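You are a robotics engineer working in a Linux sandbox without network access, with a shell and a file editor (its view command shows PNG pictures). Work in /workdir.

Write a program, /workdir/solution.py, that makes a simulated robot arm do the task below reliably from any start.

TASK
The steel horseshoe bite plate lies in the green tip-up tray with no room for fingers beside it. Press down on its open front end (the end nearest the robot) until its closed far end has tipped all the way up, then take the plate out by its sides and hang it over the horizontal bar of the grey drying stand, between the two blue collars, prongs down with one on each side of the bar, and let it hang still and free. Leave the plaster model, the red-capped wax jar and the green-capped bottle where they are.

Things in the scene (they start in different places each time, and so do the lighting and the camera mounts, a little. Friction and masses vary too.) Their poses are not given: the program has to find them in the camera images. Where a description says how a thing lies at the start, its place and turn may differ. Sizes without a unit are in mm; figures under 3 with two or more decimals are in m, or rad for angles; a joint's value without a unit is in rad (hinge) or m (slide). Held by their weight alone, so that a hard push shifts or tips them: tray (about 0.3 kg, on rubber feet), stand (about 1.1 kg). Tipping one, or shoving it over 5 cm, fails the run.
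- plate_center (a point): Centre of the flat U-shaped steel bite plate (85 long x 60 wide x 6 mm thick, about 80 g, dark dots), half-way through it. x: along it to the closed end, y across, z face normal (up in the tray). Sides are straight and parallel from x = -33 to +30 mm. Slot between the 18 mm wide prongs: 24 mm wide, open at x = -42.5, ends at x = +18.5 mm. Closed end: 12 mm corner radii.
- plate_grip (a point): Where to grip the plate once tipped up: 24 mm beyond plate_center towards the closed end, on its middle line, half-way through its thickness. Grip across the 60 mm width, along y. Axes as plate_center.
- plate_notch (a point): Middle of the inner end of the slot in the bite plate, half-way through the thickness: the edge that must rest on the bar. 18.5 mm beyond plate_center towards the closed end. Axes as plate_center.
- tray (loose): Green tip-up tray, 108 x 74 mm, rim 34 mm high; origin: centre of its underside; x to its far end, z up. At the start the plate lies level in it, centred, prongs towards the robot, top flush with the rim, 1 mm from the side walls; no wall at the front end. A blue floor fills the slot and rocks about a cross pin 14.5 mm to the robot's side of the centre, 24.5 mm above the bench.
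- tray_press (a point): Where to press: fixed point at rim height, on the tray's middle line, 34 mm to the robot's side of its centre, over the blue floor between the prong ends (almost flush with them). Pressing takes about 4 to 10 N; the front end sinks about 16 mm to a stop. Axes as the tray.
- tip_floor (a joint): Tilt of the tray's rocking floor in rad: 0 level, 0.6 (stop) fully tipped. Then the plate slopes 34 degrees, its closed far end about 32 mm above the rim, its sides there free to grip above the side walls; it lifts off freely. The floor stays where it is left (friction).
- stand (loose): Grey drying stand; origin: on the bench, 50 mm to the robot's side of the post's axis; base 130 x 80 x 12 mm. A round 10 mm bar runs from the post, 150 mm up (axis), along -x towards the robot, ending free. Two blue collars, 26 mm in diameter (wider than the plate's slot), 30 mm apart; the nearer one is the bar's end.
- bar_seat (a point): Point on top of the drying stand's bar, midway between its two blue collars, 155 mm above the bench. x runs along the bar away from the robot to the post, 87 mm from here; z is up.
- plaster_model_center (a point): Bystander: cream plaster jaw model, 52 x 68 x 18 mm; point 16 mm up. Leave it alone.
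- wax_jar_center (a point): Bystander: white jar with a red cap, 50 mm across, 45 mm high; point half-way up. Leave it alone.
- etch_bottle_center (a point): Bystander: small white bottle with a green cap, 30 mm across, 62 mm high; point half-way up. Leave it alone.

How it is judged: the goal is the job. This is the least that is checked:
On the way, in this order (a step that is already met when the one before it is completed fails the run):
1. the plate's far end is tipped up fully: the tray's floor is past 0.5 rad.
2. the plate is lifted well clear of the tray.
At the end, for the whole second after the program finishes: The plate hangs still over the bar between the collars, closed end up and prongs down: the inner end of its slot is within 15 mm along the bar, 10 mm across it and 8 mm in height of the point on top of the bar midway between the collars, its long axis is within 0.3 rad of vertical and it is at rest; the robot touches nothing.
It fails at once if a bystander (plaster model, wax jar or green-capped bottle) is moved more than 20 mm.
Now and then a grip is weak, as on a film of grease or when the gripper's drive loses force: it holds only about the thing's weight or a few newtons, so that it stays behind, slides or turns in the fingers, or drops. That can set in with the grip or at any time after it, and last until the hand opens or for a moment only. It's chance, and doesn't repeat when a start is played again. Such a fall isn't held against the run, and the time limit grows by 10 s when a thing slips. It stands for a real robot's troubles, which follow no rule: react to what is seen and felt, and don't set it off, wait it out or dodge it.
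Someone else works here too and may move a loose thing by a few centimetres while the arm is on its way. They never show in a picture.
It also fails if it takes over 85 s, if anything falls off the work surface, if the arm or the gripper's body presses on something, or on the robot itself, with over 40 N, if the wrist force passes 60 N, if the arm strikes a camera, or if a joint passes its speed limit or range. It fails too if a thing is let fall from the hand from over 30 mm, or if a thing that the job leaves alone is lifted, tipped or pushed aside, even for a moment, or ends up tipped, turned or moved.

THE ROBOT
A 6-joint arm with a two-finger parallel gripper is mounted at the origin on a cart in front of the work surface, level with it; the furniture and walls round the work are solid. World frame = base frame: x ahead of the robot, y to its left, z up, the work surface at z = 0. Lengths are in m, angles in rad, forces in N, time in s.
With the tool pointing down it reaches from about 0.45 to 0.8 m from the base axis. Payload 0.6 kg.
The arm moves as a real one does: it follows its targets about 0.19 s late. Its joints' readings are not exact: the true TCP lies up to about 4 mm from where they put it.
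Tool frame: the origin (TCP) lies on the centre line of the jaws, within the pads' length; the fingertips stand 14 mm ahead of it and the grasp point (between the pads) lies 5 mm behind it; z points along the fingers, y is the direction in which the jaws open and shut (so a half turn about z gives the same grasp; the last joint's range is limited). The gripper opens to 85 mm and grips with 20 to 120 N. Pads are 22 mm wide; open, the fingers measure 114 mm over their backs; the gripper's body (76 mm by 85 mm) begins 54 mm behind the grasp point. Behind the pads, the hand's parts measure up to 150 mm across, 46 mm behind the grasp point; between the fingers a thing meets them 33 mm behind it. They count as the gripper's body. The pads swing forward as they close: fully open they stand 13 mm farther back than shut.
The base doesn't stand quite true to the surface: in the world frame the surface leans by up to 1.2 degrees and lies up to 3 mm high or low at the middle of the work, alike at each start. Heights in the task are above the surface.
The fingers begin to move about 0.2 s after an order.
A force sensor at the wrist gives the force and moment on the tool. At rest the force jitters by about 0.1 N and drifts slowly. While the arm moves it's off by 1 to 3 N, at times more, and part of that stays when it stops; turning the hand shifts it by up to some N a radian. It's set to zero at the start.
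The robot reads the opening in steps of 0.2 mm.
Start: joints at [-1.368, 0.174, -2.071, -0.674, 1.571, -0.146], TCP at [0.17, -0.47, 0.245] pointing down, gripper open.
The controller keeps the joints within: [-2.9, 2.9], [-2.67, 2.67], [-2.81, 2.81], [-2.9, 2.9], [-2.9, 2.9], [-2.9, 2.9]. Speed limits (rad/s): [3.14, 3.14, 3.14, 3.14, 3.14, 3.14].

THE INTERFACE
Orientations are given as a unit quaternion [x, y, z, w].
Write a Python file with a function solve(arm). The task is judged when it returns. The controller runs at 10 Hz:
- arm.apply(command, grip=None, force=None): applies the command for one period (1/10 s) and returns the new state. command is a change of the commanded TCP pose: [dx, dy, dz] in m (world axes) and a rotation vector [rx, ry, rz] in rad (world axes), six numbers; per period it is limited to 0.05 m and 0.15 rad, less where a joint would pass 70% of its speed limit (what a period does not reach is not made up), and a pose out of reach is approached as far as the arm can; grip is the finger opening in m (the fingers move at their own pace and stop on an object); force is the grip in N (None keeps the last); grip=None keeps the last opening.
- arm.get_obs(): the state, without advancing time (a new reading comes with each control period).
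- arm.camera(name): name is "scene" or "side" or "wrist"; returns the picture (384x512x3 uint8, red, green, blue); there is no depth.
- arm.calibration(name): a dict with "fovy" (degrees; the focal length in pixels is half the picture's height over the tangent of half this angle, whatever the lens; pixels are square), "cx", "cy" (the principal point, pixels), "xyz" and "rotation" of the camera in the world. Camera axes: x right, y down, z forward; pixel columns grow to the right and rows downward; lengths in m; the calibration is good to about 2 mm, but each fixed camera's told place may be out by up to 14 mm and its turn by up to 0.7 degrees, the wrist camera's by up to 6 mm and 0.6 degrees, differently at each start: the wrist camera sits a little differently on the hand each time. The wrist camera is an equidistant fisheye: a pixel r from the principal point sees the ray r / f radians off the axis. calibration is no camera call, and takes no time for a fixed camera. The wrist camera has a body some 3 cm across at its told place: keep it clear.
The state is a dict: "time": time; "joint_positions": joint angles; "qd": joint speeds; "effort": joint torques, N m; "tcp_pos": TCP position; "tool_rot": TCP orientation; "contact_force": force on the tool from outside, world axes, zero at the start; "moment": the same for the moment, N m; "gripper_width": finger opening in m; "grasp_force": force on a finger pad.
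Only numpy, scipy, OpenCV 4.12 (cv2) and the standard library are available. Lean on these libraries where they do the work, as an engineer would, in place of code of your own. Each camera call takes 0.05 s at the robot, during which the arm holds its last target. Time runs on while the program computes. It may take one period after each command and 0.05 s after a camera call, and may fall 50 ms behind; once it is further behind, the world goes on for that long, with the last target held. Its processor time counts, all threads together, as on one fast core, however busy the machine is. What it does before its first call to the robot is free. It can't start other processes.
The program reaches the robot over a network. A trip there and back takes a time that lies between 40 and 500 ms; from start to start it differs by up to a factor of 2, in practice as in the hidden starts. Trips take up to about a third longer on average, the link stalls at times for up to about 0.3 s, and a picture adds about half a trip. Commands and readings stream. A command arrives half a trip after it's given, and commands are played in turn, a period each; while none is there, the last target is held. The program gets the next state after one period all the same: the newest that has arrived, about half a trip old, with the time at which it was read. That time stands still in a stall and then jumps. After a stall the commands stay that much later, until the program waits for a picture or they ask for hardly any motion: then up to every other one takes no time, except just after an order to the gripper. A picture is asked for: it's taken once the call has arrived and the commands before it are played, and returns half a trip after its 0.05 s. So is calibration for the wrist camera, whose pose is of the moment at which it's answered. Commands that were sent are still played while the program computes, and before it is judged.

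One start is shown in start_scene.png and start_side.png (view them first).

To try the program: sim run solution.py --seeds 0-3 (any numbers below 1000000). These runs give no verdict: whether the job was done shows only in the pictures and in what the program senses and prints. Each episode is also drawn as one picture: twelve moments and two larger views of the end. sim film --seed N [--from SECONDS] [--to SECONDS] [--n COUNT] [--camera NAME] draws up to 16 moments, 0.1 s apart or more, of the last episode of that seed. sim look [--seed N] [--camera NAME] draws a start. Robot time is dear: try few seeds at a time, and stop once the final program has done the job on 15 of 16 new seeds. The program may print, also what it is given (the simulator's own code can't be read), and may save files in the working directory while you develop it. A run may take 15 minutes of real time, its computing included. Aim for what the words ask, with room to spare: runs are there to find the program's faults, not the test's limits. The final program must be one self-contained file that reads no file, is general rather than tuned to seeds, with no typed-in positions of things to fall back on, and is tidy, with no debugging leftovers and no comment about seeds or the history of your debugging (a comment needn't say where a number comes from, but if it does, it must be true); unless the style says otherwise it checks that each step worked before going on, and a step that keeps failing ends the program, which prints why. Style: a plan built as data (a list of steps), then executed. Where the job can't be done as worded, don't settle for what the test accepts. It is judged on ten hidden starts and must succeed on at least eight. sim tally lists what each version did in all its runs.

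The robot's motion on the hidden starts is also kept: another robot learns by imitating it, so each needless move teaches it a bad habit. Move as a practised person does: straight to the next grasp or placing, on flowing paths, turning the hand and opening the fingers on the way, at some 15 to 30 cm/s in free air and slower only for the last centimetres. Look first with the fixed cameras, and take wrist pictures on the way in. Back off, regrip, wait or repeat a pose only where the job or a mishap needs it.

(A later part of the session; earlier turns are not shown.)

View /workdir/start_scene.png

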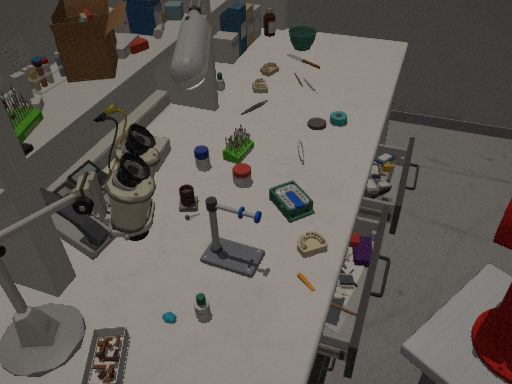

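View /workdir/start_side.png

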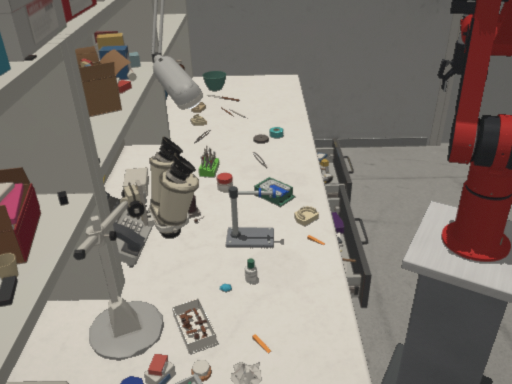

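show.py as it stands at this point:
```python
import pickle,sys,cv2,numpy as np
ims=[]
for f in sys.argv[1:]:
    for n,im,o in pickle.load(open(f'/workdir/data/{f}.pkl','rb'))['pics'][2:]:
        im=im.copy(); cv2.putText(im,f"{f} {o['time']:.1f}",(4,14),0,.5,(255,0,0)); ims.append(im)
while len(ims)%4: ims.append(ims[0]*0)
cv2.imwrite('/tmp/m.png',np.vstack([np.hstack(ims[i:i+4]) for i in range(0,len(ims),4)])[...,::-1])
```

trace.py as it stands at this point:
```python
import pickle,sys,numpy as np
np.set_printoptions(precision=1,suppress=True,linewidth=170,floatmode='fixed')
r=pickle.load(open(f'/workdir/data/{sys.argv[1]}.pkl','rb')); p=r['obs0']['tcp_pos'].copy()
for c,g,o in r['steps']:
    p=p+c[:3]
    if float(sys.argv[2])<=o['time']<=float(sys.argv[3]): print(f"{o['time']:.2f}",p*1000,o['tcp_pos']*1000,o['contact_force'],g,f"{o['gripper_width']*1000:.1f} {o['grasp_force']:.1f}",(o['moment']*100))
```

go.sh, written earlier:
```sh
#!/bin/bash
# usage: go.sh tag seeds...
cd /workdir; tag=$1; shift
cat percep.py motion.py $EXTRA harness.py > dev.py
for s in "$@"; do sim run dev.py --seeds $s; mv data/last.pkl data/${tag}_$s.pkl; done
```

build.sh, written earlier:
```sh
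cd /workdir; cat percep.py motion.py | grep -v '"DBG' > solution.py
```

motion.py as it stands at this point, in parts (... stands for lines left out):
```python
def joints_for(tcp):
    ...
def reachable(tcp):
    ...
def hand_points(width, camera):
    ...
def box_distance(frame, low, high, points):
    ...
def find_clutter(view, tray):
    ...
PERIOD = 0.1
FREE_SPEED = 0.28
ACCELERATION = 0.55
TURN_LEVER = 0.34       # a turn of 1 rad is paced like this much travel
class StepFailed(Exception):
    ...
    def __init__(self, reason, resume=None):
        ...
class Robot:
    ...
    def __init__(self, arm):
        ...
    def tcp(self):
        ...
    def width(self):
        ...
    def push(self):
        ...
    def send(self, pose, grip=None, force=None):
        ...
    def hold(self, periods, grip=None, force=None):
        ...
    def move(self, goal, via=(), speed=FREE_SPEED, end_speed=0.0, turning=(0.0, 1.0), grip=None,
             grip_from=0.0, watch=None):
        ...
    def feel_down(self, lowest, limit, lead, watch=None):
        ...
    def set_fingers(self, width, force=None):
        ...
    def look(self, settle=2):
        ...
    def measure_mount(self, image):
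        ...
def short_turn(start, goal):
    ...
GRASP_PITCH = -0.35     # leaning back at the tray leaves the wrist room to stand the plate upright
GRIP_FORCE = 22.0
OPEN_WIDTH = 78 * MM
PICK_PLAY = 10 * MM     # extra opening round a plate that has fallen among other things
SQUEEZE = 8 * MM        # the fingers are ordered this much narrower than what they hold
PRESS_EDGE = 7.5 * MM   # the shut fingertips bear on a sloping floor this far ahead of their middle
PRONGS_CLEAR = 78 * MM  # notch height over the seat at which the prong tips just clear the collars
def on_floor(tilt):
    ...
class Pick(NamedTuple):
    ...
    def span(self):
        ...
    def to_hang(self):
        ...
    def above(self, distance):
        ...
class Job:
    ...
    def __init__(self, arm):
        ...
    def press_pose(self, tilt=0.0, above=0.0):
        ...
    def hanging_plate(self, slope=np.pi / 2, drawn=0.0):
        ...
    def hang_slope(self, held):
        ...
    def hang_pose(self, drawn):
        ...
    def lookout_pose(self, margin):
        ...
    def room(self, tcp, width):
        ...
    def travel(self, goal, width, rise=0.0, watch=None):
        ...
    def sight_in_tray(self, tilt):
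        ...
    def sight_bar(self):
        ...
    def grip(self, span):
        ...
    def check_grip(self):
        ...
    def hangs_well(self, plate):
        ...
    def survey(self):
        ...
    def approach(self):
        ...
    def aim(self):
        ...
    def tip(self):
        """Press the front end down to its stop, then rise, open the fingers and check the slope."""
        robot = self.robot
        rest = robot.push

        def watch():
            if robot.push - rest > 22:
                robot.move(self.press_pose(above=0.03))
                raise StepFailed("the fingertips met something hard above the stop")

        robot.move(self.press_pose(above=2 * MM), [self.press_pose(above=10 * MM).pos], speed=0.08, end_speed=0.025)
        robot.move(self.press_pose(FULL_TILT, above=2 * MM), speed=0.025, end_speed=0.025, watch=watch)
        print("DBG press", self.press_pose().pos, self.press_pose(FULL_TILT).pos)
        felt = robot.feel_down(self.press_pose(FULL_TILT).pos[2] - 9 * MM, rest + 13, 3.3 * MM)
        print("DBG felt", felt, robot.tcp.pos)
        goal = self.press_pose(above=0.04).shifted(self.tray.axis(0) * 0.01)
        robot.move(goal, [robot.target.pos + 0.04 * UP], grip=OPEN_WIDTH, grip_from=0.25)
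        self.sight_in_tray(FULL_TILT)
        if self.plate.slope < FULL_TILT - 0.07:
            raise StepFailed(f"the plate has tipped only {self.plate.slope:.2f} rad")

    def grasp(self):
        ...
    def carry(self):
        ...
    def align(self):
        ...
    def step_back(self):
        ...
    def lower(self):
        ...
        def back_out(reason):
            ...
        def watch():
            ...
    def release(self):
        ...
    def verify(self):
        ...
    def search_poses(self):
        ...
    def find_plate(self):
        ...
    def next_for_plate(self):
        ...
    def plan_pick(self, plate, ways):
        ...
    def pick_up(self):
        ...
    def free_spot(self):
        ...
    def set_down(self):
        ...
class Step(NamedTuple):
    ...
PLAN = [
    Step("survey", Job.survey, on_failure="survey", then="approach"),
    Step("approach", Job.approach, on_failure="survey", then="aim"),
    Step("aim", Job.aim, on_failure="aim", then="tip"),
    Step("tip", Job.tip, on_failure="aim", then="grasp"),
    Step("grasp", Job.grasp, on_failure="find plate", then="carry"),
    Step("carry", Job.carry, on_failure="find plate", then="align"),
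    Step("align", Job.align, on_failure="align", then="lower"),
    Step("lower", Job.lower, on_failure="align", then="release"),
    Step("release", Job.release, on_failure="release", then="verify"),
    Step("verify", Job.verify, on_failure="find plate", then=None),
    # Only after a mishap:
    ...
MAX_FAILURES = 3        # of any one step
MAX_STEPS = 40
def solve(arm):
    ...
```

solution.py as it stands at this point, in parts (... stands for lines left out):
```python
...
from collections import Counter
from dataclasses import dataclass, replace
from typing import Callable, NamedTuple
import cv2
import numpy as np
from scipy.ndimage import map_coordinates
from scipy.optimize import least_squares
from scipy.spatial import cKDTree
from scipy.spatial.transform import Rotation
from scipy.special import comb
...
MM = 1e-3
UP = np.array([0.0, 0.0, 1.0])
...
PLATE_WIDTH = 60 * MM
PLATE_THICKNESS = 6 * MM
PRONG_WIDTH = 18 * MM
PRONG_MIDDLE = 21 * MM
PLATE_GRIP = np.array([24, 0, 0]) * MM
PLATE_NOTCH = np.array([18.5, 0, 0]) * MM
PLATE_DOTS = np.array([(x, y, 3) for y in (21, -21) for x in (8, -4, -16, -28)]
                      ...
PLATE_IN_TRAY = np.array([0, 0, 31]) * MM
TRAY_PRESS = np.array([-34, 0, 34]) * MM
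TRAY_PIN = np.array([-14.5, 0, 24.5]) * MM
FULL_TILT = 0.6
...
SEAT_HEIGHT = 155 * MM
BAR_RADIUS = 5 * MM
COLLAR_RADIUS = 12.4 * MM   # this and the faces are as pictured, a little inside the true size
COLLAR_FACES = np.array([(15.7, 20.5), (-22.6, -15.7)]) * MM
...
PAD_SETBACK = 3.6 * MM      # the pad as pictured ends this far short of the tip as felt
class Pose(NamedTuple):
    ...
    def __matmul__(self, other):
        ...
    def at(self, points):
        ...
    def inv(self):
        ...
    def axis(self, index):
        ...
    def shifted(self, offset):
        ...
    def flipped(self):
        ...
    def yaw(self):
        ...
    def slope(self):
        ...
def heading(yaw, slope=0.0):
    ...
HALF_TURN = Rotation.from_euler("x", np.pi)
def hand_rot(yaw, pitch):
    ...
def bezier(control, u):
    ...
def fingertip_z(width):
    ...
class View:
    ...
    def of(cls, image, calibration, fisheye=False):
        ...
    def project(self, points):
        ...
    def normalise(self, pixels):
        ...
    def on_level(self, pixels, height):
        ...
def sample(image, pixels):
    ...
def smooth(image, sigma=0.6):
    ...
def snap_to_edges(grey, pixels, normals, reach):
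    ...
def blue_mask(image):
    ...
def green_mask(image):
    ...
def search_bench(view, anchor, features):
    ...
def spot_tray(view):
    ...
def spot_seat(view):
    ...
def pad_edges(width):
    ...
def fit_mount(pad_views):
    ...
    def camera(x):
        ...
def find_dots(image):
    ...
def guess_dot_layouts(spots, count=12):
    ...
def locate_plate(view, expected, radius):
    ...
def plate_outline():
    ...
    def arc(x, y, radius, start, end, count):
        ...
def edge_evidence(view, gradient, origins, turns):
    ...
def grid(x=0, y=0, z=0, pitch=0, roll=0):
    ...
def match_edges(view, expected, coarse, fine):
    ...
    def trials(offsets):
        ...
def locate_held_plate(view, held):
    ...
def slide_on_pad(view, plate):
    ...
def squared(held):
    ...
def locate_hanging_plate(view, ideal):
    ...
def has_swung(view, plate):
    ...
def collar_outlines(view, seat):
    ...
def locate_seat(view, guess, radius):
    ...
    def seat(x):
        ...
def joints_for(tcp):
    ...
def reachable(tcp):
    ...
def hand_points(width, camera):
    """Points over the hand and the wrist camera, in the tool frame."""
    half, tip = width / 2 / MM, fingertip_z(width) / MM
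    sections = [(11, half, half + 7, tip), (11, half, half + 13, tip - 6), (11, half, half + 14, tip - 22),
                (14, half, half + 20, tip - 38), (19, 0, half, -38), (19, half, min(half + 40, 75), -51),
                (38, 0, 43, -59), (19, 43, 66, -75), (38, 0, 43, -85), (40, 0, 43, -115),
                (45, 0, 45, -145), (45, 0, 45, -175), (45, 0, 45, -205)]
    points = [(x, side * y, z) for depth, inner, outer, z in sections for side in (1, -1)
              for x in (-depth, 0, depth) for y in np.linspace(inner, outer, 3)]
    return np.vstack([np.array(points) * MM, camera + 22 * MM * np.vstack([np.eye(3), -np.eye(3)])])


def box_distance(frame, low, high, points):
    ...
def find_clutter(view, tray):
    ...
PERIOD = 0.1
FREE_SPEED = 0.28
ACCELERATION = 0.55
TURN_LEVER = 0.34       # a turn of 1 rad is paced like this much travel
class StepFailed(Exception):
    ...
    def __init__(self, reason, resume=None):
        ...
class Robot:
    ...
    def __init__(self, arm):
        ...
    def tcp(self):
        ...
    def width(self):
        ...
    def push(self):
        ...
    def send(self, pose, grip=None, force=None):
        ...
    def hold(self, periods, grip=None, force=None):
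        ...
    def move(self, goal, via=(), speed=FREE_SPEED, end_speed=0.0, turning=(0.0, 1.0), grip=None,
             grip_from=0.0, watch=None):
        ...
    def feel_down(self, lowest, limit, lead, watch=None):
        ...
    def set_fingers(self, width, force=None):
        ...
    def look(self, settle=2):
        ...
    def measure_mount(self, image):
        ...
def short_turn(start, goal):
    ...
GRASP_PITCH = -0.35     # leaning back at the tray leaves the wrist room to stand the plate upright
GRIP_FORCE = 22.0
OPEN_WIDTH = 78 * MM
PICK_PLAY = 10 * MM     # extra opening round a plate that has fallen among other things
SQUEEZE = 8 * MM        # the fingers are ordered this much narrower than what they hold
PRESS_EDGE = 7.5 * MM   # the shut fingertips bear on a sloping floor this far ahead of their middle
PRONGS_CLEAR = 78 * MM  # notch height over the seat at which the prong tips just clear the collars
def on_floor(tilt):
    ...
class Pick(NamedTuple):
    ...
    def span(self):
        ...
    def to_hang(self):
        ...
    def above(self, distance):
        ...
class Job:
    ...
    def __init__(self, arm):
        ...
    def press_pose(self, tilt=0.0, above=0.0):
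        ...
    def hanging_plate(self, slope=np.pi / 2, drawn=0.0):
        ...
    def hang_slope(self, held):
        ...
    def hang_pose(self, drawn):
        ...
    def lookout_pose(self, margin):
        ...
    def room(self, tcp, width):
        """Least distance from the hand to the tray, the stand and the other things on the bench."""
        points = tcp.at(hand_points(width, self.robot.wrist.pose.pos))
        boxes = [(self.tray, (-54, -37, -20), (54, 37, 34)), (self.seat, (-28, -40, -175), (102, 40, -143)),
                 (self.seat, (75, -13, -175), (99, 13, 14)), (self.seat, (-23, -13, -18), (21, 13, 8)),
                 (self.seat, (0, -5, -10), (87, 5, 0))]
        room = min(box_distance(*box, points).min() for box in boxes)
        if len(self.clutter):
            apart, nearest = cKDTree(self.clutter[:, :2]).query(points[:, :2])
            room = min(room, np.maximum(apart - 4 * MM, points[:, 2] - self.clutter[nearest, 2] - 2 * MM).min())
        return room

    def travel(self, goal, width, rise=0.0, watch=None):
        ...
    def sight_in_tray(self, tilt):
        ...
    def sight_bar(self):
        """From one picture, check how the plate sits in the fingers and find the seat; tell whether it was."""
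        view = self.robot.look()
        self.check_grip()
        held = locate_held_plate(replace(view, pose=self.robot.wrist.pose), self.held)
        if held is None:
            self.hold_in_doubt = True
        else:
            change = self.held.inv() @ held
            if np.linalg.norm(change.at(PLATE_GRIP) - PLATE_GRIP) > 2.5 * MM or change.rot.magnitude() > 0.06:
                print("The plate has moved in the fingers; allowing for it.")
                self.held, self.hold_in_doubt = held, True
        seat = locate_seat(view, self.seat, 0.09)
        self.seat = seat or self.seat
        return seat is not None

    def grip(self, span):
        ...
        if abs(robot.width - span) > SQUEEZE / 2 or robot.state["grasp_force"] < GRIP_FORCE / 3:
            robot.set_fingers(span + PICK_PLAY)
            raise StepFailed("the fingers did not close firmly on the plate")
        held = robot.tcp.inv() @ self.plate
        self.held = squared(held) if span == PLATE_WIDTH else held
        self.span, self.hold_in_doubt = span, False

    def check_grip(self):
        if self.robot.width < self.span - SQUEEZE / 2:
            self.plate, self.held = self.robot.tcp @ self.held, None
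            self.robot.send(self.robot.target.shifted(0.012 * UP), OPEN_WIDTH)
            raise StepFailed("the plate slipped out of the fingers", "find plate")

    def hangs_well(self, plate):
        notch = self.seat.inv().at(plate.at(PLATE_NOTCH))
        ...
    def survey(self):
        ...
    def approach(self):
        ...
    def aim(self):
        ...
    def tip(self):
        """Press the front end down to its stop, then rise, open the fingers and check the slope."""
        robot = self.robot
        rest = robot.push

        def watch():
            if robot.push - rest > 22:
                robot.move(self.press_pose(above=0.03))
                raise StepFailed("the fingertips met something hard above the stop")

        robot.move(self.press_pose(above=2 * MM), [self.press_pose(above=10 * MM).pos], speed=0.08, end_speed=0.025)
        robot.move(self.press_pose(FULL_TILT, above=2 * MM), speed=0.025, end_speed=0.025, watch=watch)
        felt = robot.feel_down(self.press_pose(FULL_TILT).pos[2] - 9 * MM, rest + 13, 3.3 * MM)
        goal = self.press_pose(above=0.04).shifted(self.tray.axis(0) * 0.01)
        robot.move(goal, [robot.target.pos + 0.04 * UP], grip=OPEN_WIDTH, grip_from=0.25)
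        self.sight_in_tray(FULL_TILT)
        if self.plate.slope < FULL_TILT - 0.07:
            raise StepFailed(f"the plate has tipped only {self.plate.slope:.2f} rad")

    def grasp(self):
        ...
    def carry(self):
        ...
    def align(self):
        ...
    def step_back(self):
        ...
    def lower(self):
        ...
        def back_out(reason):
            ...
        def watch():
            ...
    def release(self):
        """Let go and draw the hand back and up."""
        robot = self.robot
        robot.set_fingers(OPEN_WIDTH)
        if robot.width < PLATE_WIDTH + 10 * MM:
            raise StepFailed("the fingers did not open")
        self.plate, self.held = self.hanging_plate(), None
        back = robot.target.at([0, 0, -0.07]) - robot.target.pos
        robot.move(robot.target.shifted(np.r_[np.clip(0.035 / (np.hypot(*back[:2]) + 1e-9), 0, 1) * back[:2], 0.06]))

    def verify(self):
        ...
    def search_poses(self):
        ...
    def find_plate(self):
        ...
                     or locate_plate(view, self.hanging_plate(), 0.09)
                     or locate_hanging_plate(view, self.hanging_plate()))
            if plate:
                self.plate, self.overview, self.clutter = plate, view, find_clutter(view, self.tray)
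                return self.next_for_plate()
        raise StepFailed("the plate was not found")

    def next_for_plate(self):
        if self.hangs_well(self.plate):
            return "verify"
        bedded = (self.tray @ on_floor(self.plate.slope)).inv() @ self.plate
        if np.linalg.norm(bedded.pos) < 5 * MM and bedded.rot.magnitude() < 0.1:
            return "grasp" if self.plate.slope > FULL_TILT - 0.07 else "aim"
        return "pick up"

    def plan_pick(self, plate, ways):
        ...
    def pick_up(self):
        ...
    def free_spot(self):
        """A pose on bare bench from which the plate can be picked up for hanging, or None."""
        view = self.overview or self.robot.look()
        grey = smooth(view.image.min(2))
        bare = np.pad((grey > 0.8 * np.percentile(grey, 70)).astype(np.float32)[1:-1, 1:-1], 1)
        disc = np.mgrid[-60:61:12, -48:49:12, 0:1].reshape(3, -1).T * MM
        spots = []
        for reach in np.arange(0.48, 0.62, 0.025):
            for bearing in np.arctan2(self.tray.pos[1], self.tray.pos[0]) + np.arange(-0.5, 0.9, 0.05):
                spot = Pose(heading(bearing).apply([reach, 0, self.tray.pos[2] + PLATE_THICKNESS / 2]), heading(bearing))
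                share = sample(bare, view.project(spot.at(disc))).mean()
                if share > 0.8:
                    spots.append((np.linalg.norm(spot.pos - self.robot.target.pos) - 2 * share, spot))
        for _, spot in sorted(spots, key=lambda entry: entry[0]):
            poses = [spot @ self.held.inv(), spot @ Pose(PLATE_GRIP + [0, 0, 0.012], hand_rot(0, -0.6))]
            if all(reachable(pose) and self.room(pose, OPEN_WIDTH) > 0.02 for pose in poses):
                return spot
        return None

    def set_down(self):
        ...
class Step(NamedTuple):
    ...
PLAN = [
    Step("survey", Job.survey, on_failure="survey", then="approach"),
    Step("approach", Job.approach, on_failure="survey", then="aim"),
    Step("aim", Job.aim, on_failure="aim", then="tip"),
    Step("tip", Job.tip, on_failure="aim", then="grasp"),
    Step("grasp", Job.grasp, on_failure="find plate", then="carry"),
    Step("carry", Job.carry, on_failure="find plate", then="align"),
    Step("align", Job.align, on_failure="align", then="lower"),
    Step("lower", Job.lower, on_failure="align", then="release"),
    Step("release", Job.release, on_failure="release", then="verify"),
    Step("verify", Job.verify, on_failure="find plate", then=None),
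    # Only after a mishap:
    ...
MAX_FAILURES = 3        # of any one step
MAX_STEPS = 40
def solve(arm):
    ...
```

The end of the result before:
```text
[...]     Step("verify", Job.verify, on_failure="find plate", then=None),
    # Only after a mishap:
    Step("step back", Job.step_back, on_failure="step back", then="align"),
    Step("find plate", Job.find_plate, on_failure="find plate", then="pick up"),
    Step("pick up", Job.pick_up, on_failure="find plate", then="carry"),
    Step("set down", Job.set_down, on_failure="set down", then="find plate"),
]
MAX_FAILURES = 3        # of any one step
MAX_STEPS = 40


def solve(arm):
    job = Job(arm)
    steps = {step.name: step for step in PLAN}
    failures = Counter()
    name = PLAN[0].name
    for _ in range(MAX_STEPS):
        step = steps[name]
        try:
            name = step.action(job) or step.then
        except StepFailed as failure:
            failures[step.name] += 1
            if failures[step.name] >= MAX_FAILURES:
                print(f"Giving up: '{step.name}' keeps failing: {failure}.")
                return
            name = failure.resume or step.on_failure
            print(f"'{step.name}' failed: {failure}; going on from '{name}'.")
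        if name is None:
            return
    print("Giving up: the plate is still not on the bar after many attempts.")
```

```bash
cd /workdir; python3 - <<'E'
s=open('motion.py').read()
def rep(a,b):
    global s
    assert s.count(a)==1,a
    s=s.replace(a,b)
rep("felt = robot.feel_down(self.press_pose","robot.feel_down(self.press_pose")
rep('        print("DBG felt", felt, robot.tcp.pos)\n','')
rep('''        back = robot.target.at([0, 0, -0.07]) - robot.target.pos
        robot.move(robot.target.shifted(np.r_[np.clip(0.035 / (np.hypot(*back[:2]) + 1e-9), 0, 1) * back[:2], 0.06]))
''','''        robot.move(robot.target.shifted(np.r_[-0.055 * robot.target.axis(2)[:2], 0.06]))
''')
rep('''                spot = Pose(heading(bearing).apply([reach, 0, self.tray.pos[2] + PLATE_THICKNESS / 2]), heading(bearing))
''','''                rot = heading(bearing)
                spot = Pose(rot.apply([reach, 0, self.tray.pos[2] + PLATE_THICKNESS / 2]), rot)
''')
rep('"""From one picture, check how the plate sits in the fingers and find the seat; tell whether it was."""','"""From one picture, check how the plate sits in the fingers; tell whether the seat was found too."""')
rep("    def check_grip(self):\n",'    def check_grip(self):\n        """If the fingers have closed on nothing, check the hand\'s motion, open them and fail the step."""\n'.replace("check the hand's motion","stop the hand"))
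rep("    def next_for_plate(self):\n",'    def next_for_plate(self):\n        """The step that suits the way the plate lies: on the bar, back on the tray\'s floor, or astray."""\n')
rep("        boxes = [(self.tray,","        # The tray; then the stand's base, post, collars and bar.\n        boxes = [(self.tray,")
rep("    sections = [(11, half","    # Half depth along x, inner and outer y, and z, in mm, from the fingertips back to the wrist.\n    sections = [(11, half")
open('motion.py','w').write(s)
E
bash build.sh; python3 -m pyflakes solution.py; awk 'length>120{print FILENAME":"FNR}' solution.py; sim run solution.py --seeds 100-103
```

```text
seed 100: ran (20.41 s, 0.16 s of it while the program computed)
  peaks (forces smoothed over 0.04 s; joint_speed as a share of its limit): {'wrist_N': 27.08, 'joint_speed': 0.35}
  printed:
    The plate hangs still: -1 mm along and -1 mm across the bar from the seat, 0.03 rad from upright.
seed 101: ran (20.22 s, 0.2 s of it while the program computed)
  peaks (forces smoothed over 0.04 s; joint_speed as a share of its limit): {'wrist_N': 26.42, 'joint_speed': 0.44}
  printed:
    The plate hangs still: 0 mm along and -2 mm across the bar from the seat, 0.03 rad from upright.
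seed 102: ran (20.4 s, 0.22 s of it while the program computed)
  peaks (forces smoothed over 0.04 s; joint_speed as a share of its limit): {'wrist_N': 23.03, 'joint_speed': 0.37}; upsets: ['stand was moved 26 mm at 5.3 s']
  printed:
    The plate hangs still: 0 mm along and 0 mm across the bar from the seat, 0.04 rad from upright.
seed 103: ran (23.12 s, 0.33 s of it while the program computed)
  peaks (forces smoothed over 0.04 s; joint_speed as a share of its limit): {'wrist_N': 27.2, 'joint_speed': 0.42}; upsets: ['stand was moved 18 mm at 13.9 s']
  printed:
    'align' failed: the collars were not seen; going on from 'step back'.
    The plate hangs still: -2 mm along and -1 mm across the bar from the seat, 0.03 rad from upright.
seed 100 drawn, picture: /workdir/pics/film_32_100.png
seed 101 drawn, picture: /workdir/pics/film_32_101.png
seed 102 drawn, picture: /workdir/pics/film_32_102.png
seed 103 drawn, picture: /workdir/pics/film_32_103.png
4 run
```

View /workdir/pics/film_32_103.png

```bash
cd /workdir; ./go.sh e 103 | grep -E "seed|peaks|>|fail|seat"; python3 show.py e_103; python3 trace.py e_103 11 16 | awk 'NR%2' | cut -c1-70
```

View /tmp/m.png

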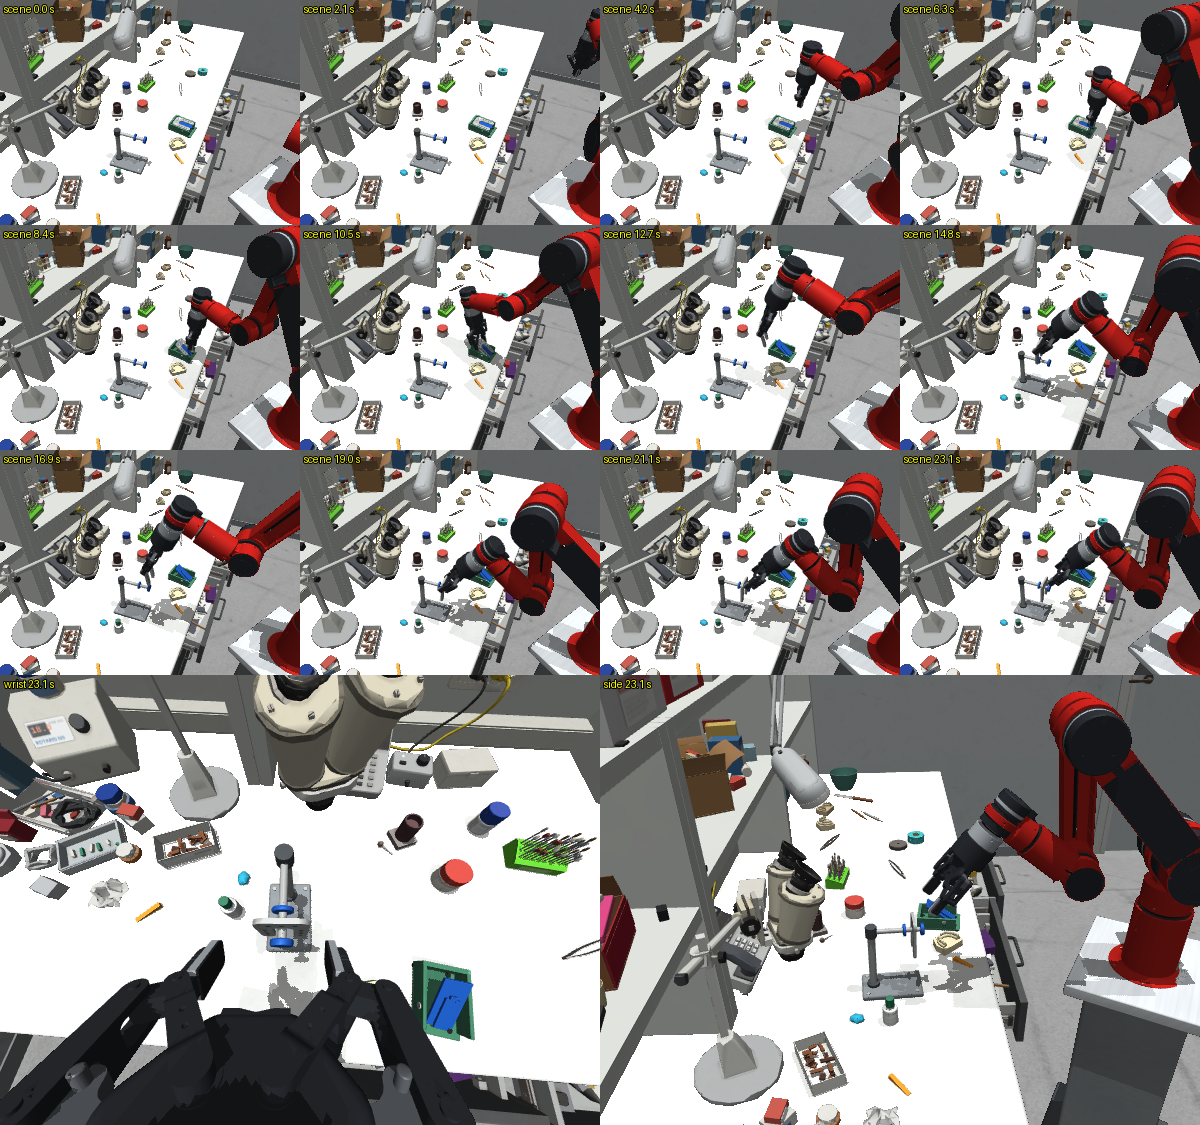

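```text
seed 103: ran (23.15 s, 0.36 s of it while the program computed)
  peaks (forces smoothed over 0.04 s; joint_speed as a share of its limit): {'wrist_N': 27.2, 'joint_speed': 0.42}; upsets: ['stand was moved 18 mm at 13.9 s']
    DBG > survey 0.0
    DBG > approach 0.0
    DBG > aim 4.5
    DBG > tip 5.8
    DBG > grasp 8.8
    DBG > carry 10.6
    DBG seat (array([0.441 , 0.3401, 0.154 ]), np.float64(0.6021132156430405))
    DBG > align 13.3
    DBG seat None
    'align' failed: the collars were not seen; going on from 'step back'.
    DBG > step back 14.9
    DBG seat (array([0.4413, 0.321 , 0.1556]), np.float64(0.6057074100694045))
    DBG > align 16.4
    DBG seat (array([0.4414, 0.3213, 0.1543]), np.float64(0.6014556123084727))
    DBG > lower 17.8
    DBG seat z [0.442  0.3217 0.1591] True [0.4416 0.3214 0.1589]
    DBG > release 19.8
    DBG > verify 21.2
    The plate hangs still: -2 mm along and -1 mm across the bar from the seat, 0.06 rad from upright.
seed 103 drawn, picture: /workdir/pics/film_33_103.png
11.00 [511.5  73.6  95.7] [510.5  70.8  55.8] [-0.7 -0.7 -2.1] None 59
11.20 [508.6  81.2 141.7] [511.3  72.1  84.1] [ 0.4  1.8 -1.9] None 59
11.40 [503.9  93.8 174.5] [511.8  77.7 128.1] [ 0.4  2.1 -0.5] None 59
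11.60 [497.4 111.0 200.3] [506.7  88.5 164.5] [-1.7  1.6 -1.6] None 59
11.80 [488.8 133.7 221.7] [500.6 103.9 192.8] [-0.9 -0.7 -0.4] None 59
12.00 [477.6 163.5 239.4] [492.8 124.5 215.9] [ 0.8 -0.1 -1.0] None 59
12.20 [463.0 201.9 252.7] [482.6 151.7 235.0] [-0.0  1.2  0.6] None 59
12.40 [447.6 242.7 260.0] [469.6 187.0 250.1] [ 0.5  1.4 -0.9] None 59
12.60 [436.1 273.3 262.3] [454.5 226.9 260.6] [ 0.0  1.3 -0.7] None 59
12.80 [429.6 290.5 262.7] [441.2 261.0 264.9] [-0.4 -0.4 -2.0] None 59
13.00 [428.3 294.0 262.7] [432.2 282.6 264.7] [-0.2  0.6 -0.8] None 59
13.48 [429.1 297.1 262.0] [428.7 292.5 263.9] [-0.5  0.2 -0.8] None 59
13.68 [433.2 312.7 257.4] [429.4 294.8 263.6] [-0.3 -0.9 -0.9] None 59
13.88 [437.3 328.7 250.8] [432.9 306.7 260.8] [-0.5 -0.9 -1.5] None 59
14.08 [439.6 337.6 244.9] [438.3 322.9 255.5] [-0.6  0.6 -1.7] None 59
14.28 [440.7 341.6 239.8] [441.2 334.3 248.4] [-0.6  0.4 -0.5] None 59
14.48 [440.9 342.6 235.6] [442.4 340.1 242.9] [-0.7  0.8 -1.1] None 59
14.68 [440.9 342.6 235.6] [442.6 342.1 238.3] [ 0.5  0.7 -1.2] None 59
15.16 [436.1 339.2 239.8] [441.3 341.5 237.0] [-0.6  0.5 -0.4] None 59
15.36 [429.2 334.5 245.9] [437.9 339.2 238.4] [-0.5  0.2 -1.3] None 59
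15.56 [422.5 329.9 251.8] [431.9 334.9 243.2] [-2.1  1.5 -0.4] None 59
15.76 [417.0 326.1 256.6] [425.1 330.4 249.6] [ 0.7 -0.2 -1.5] None 59
15.96 [413.2 323.5 260.0] [418.6 326.0 254.9] [ 0.3 -0.3 -1.3] None 59
```

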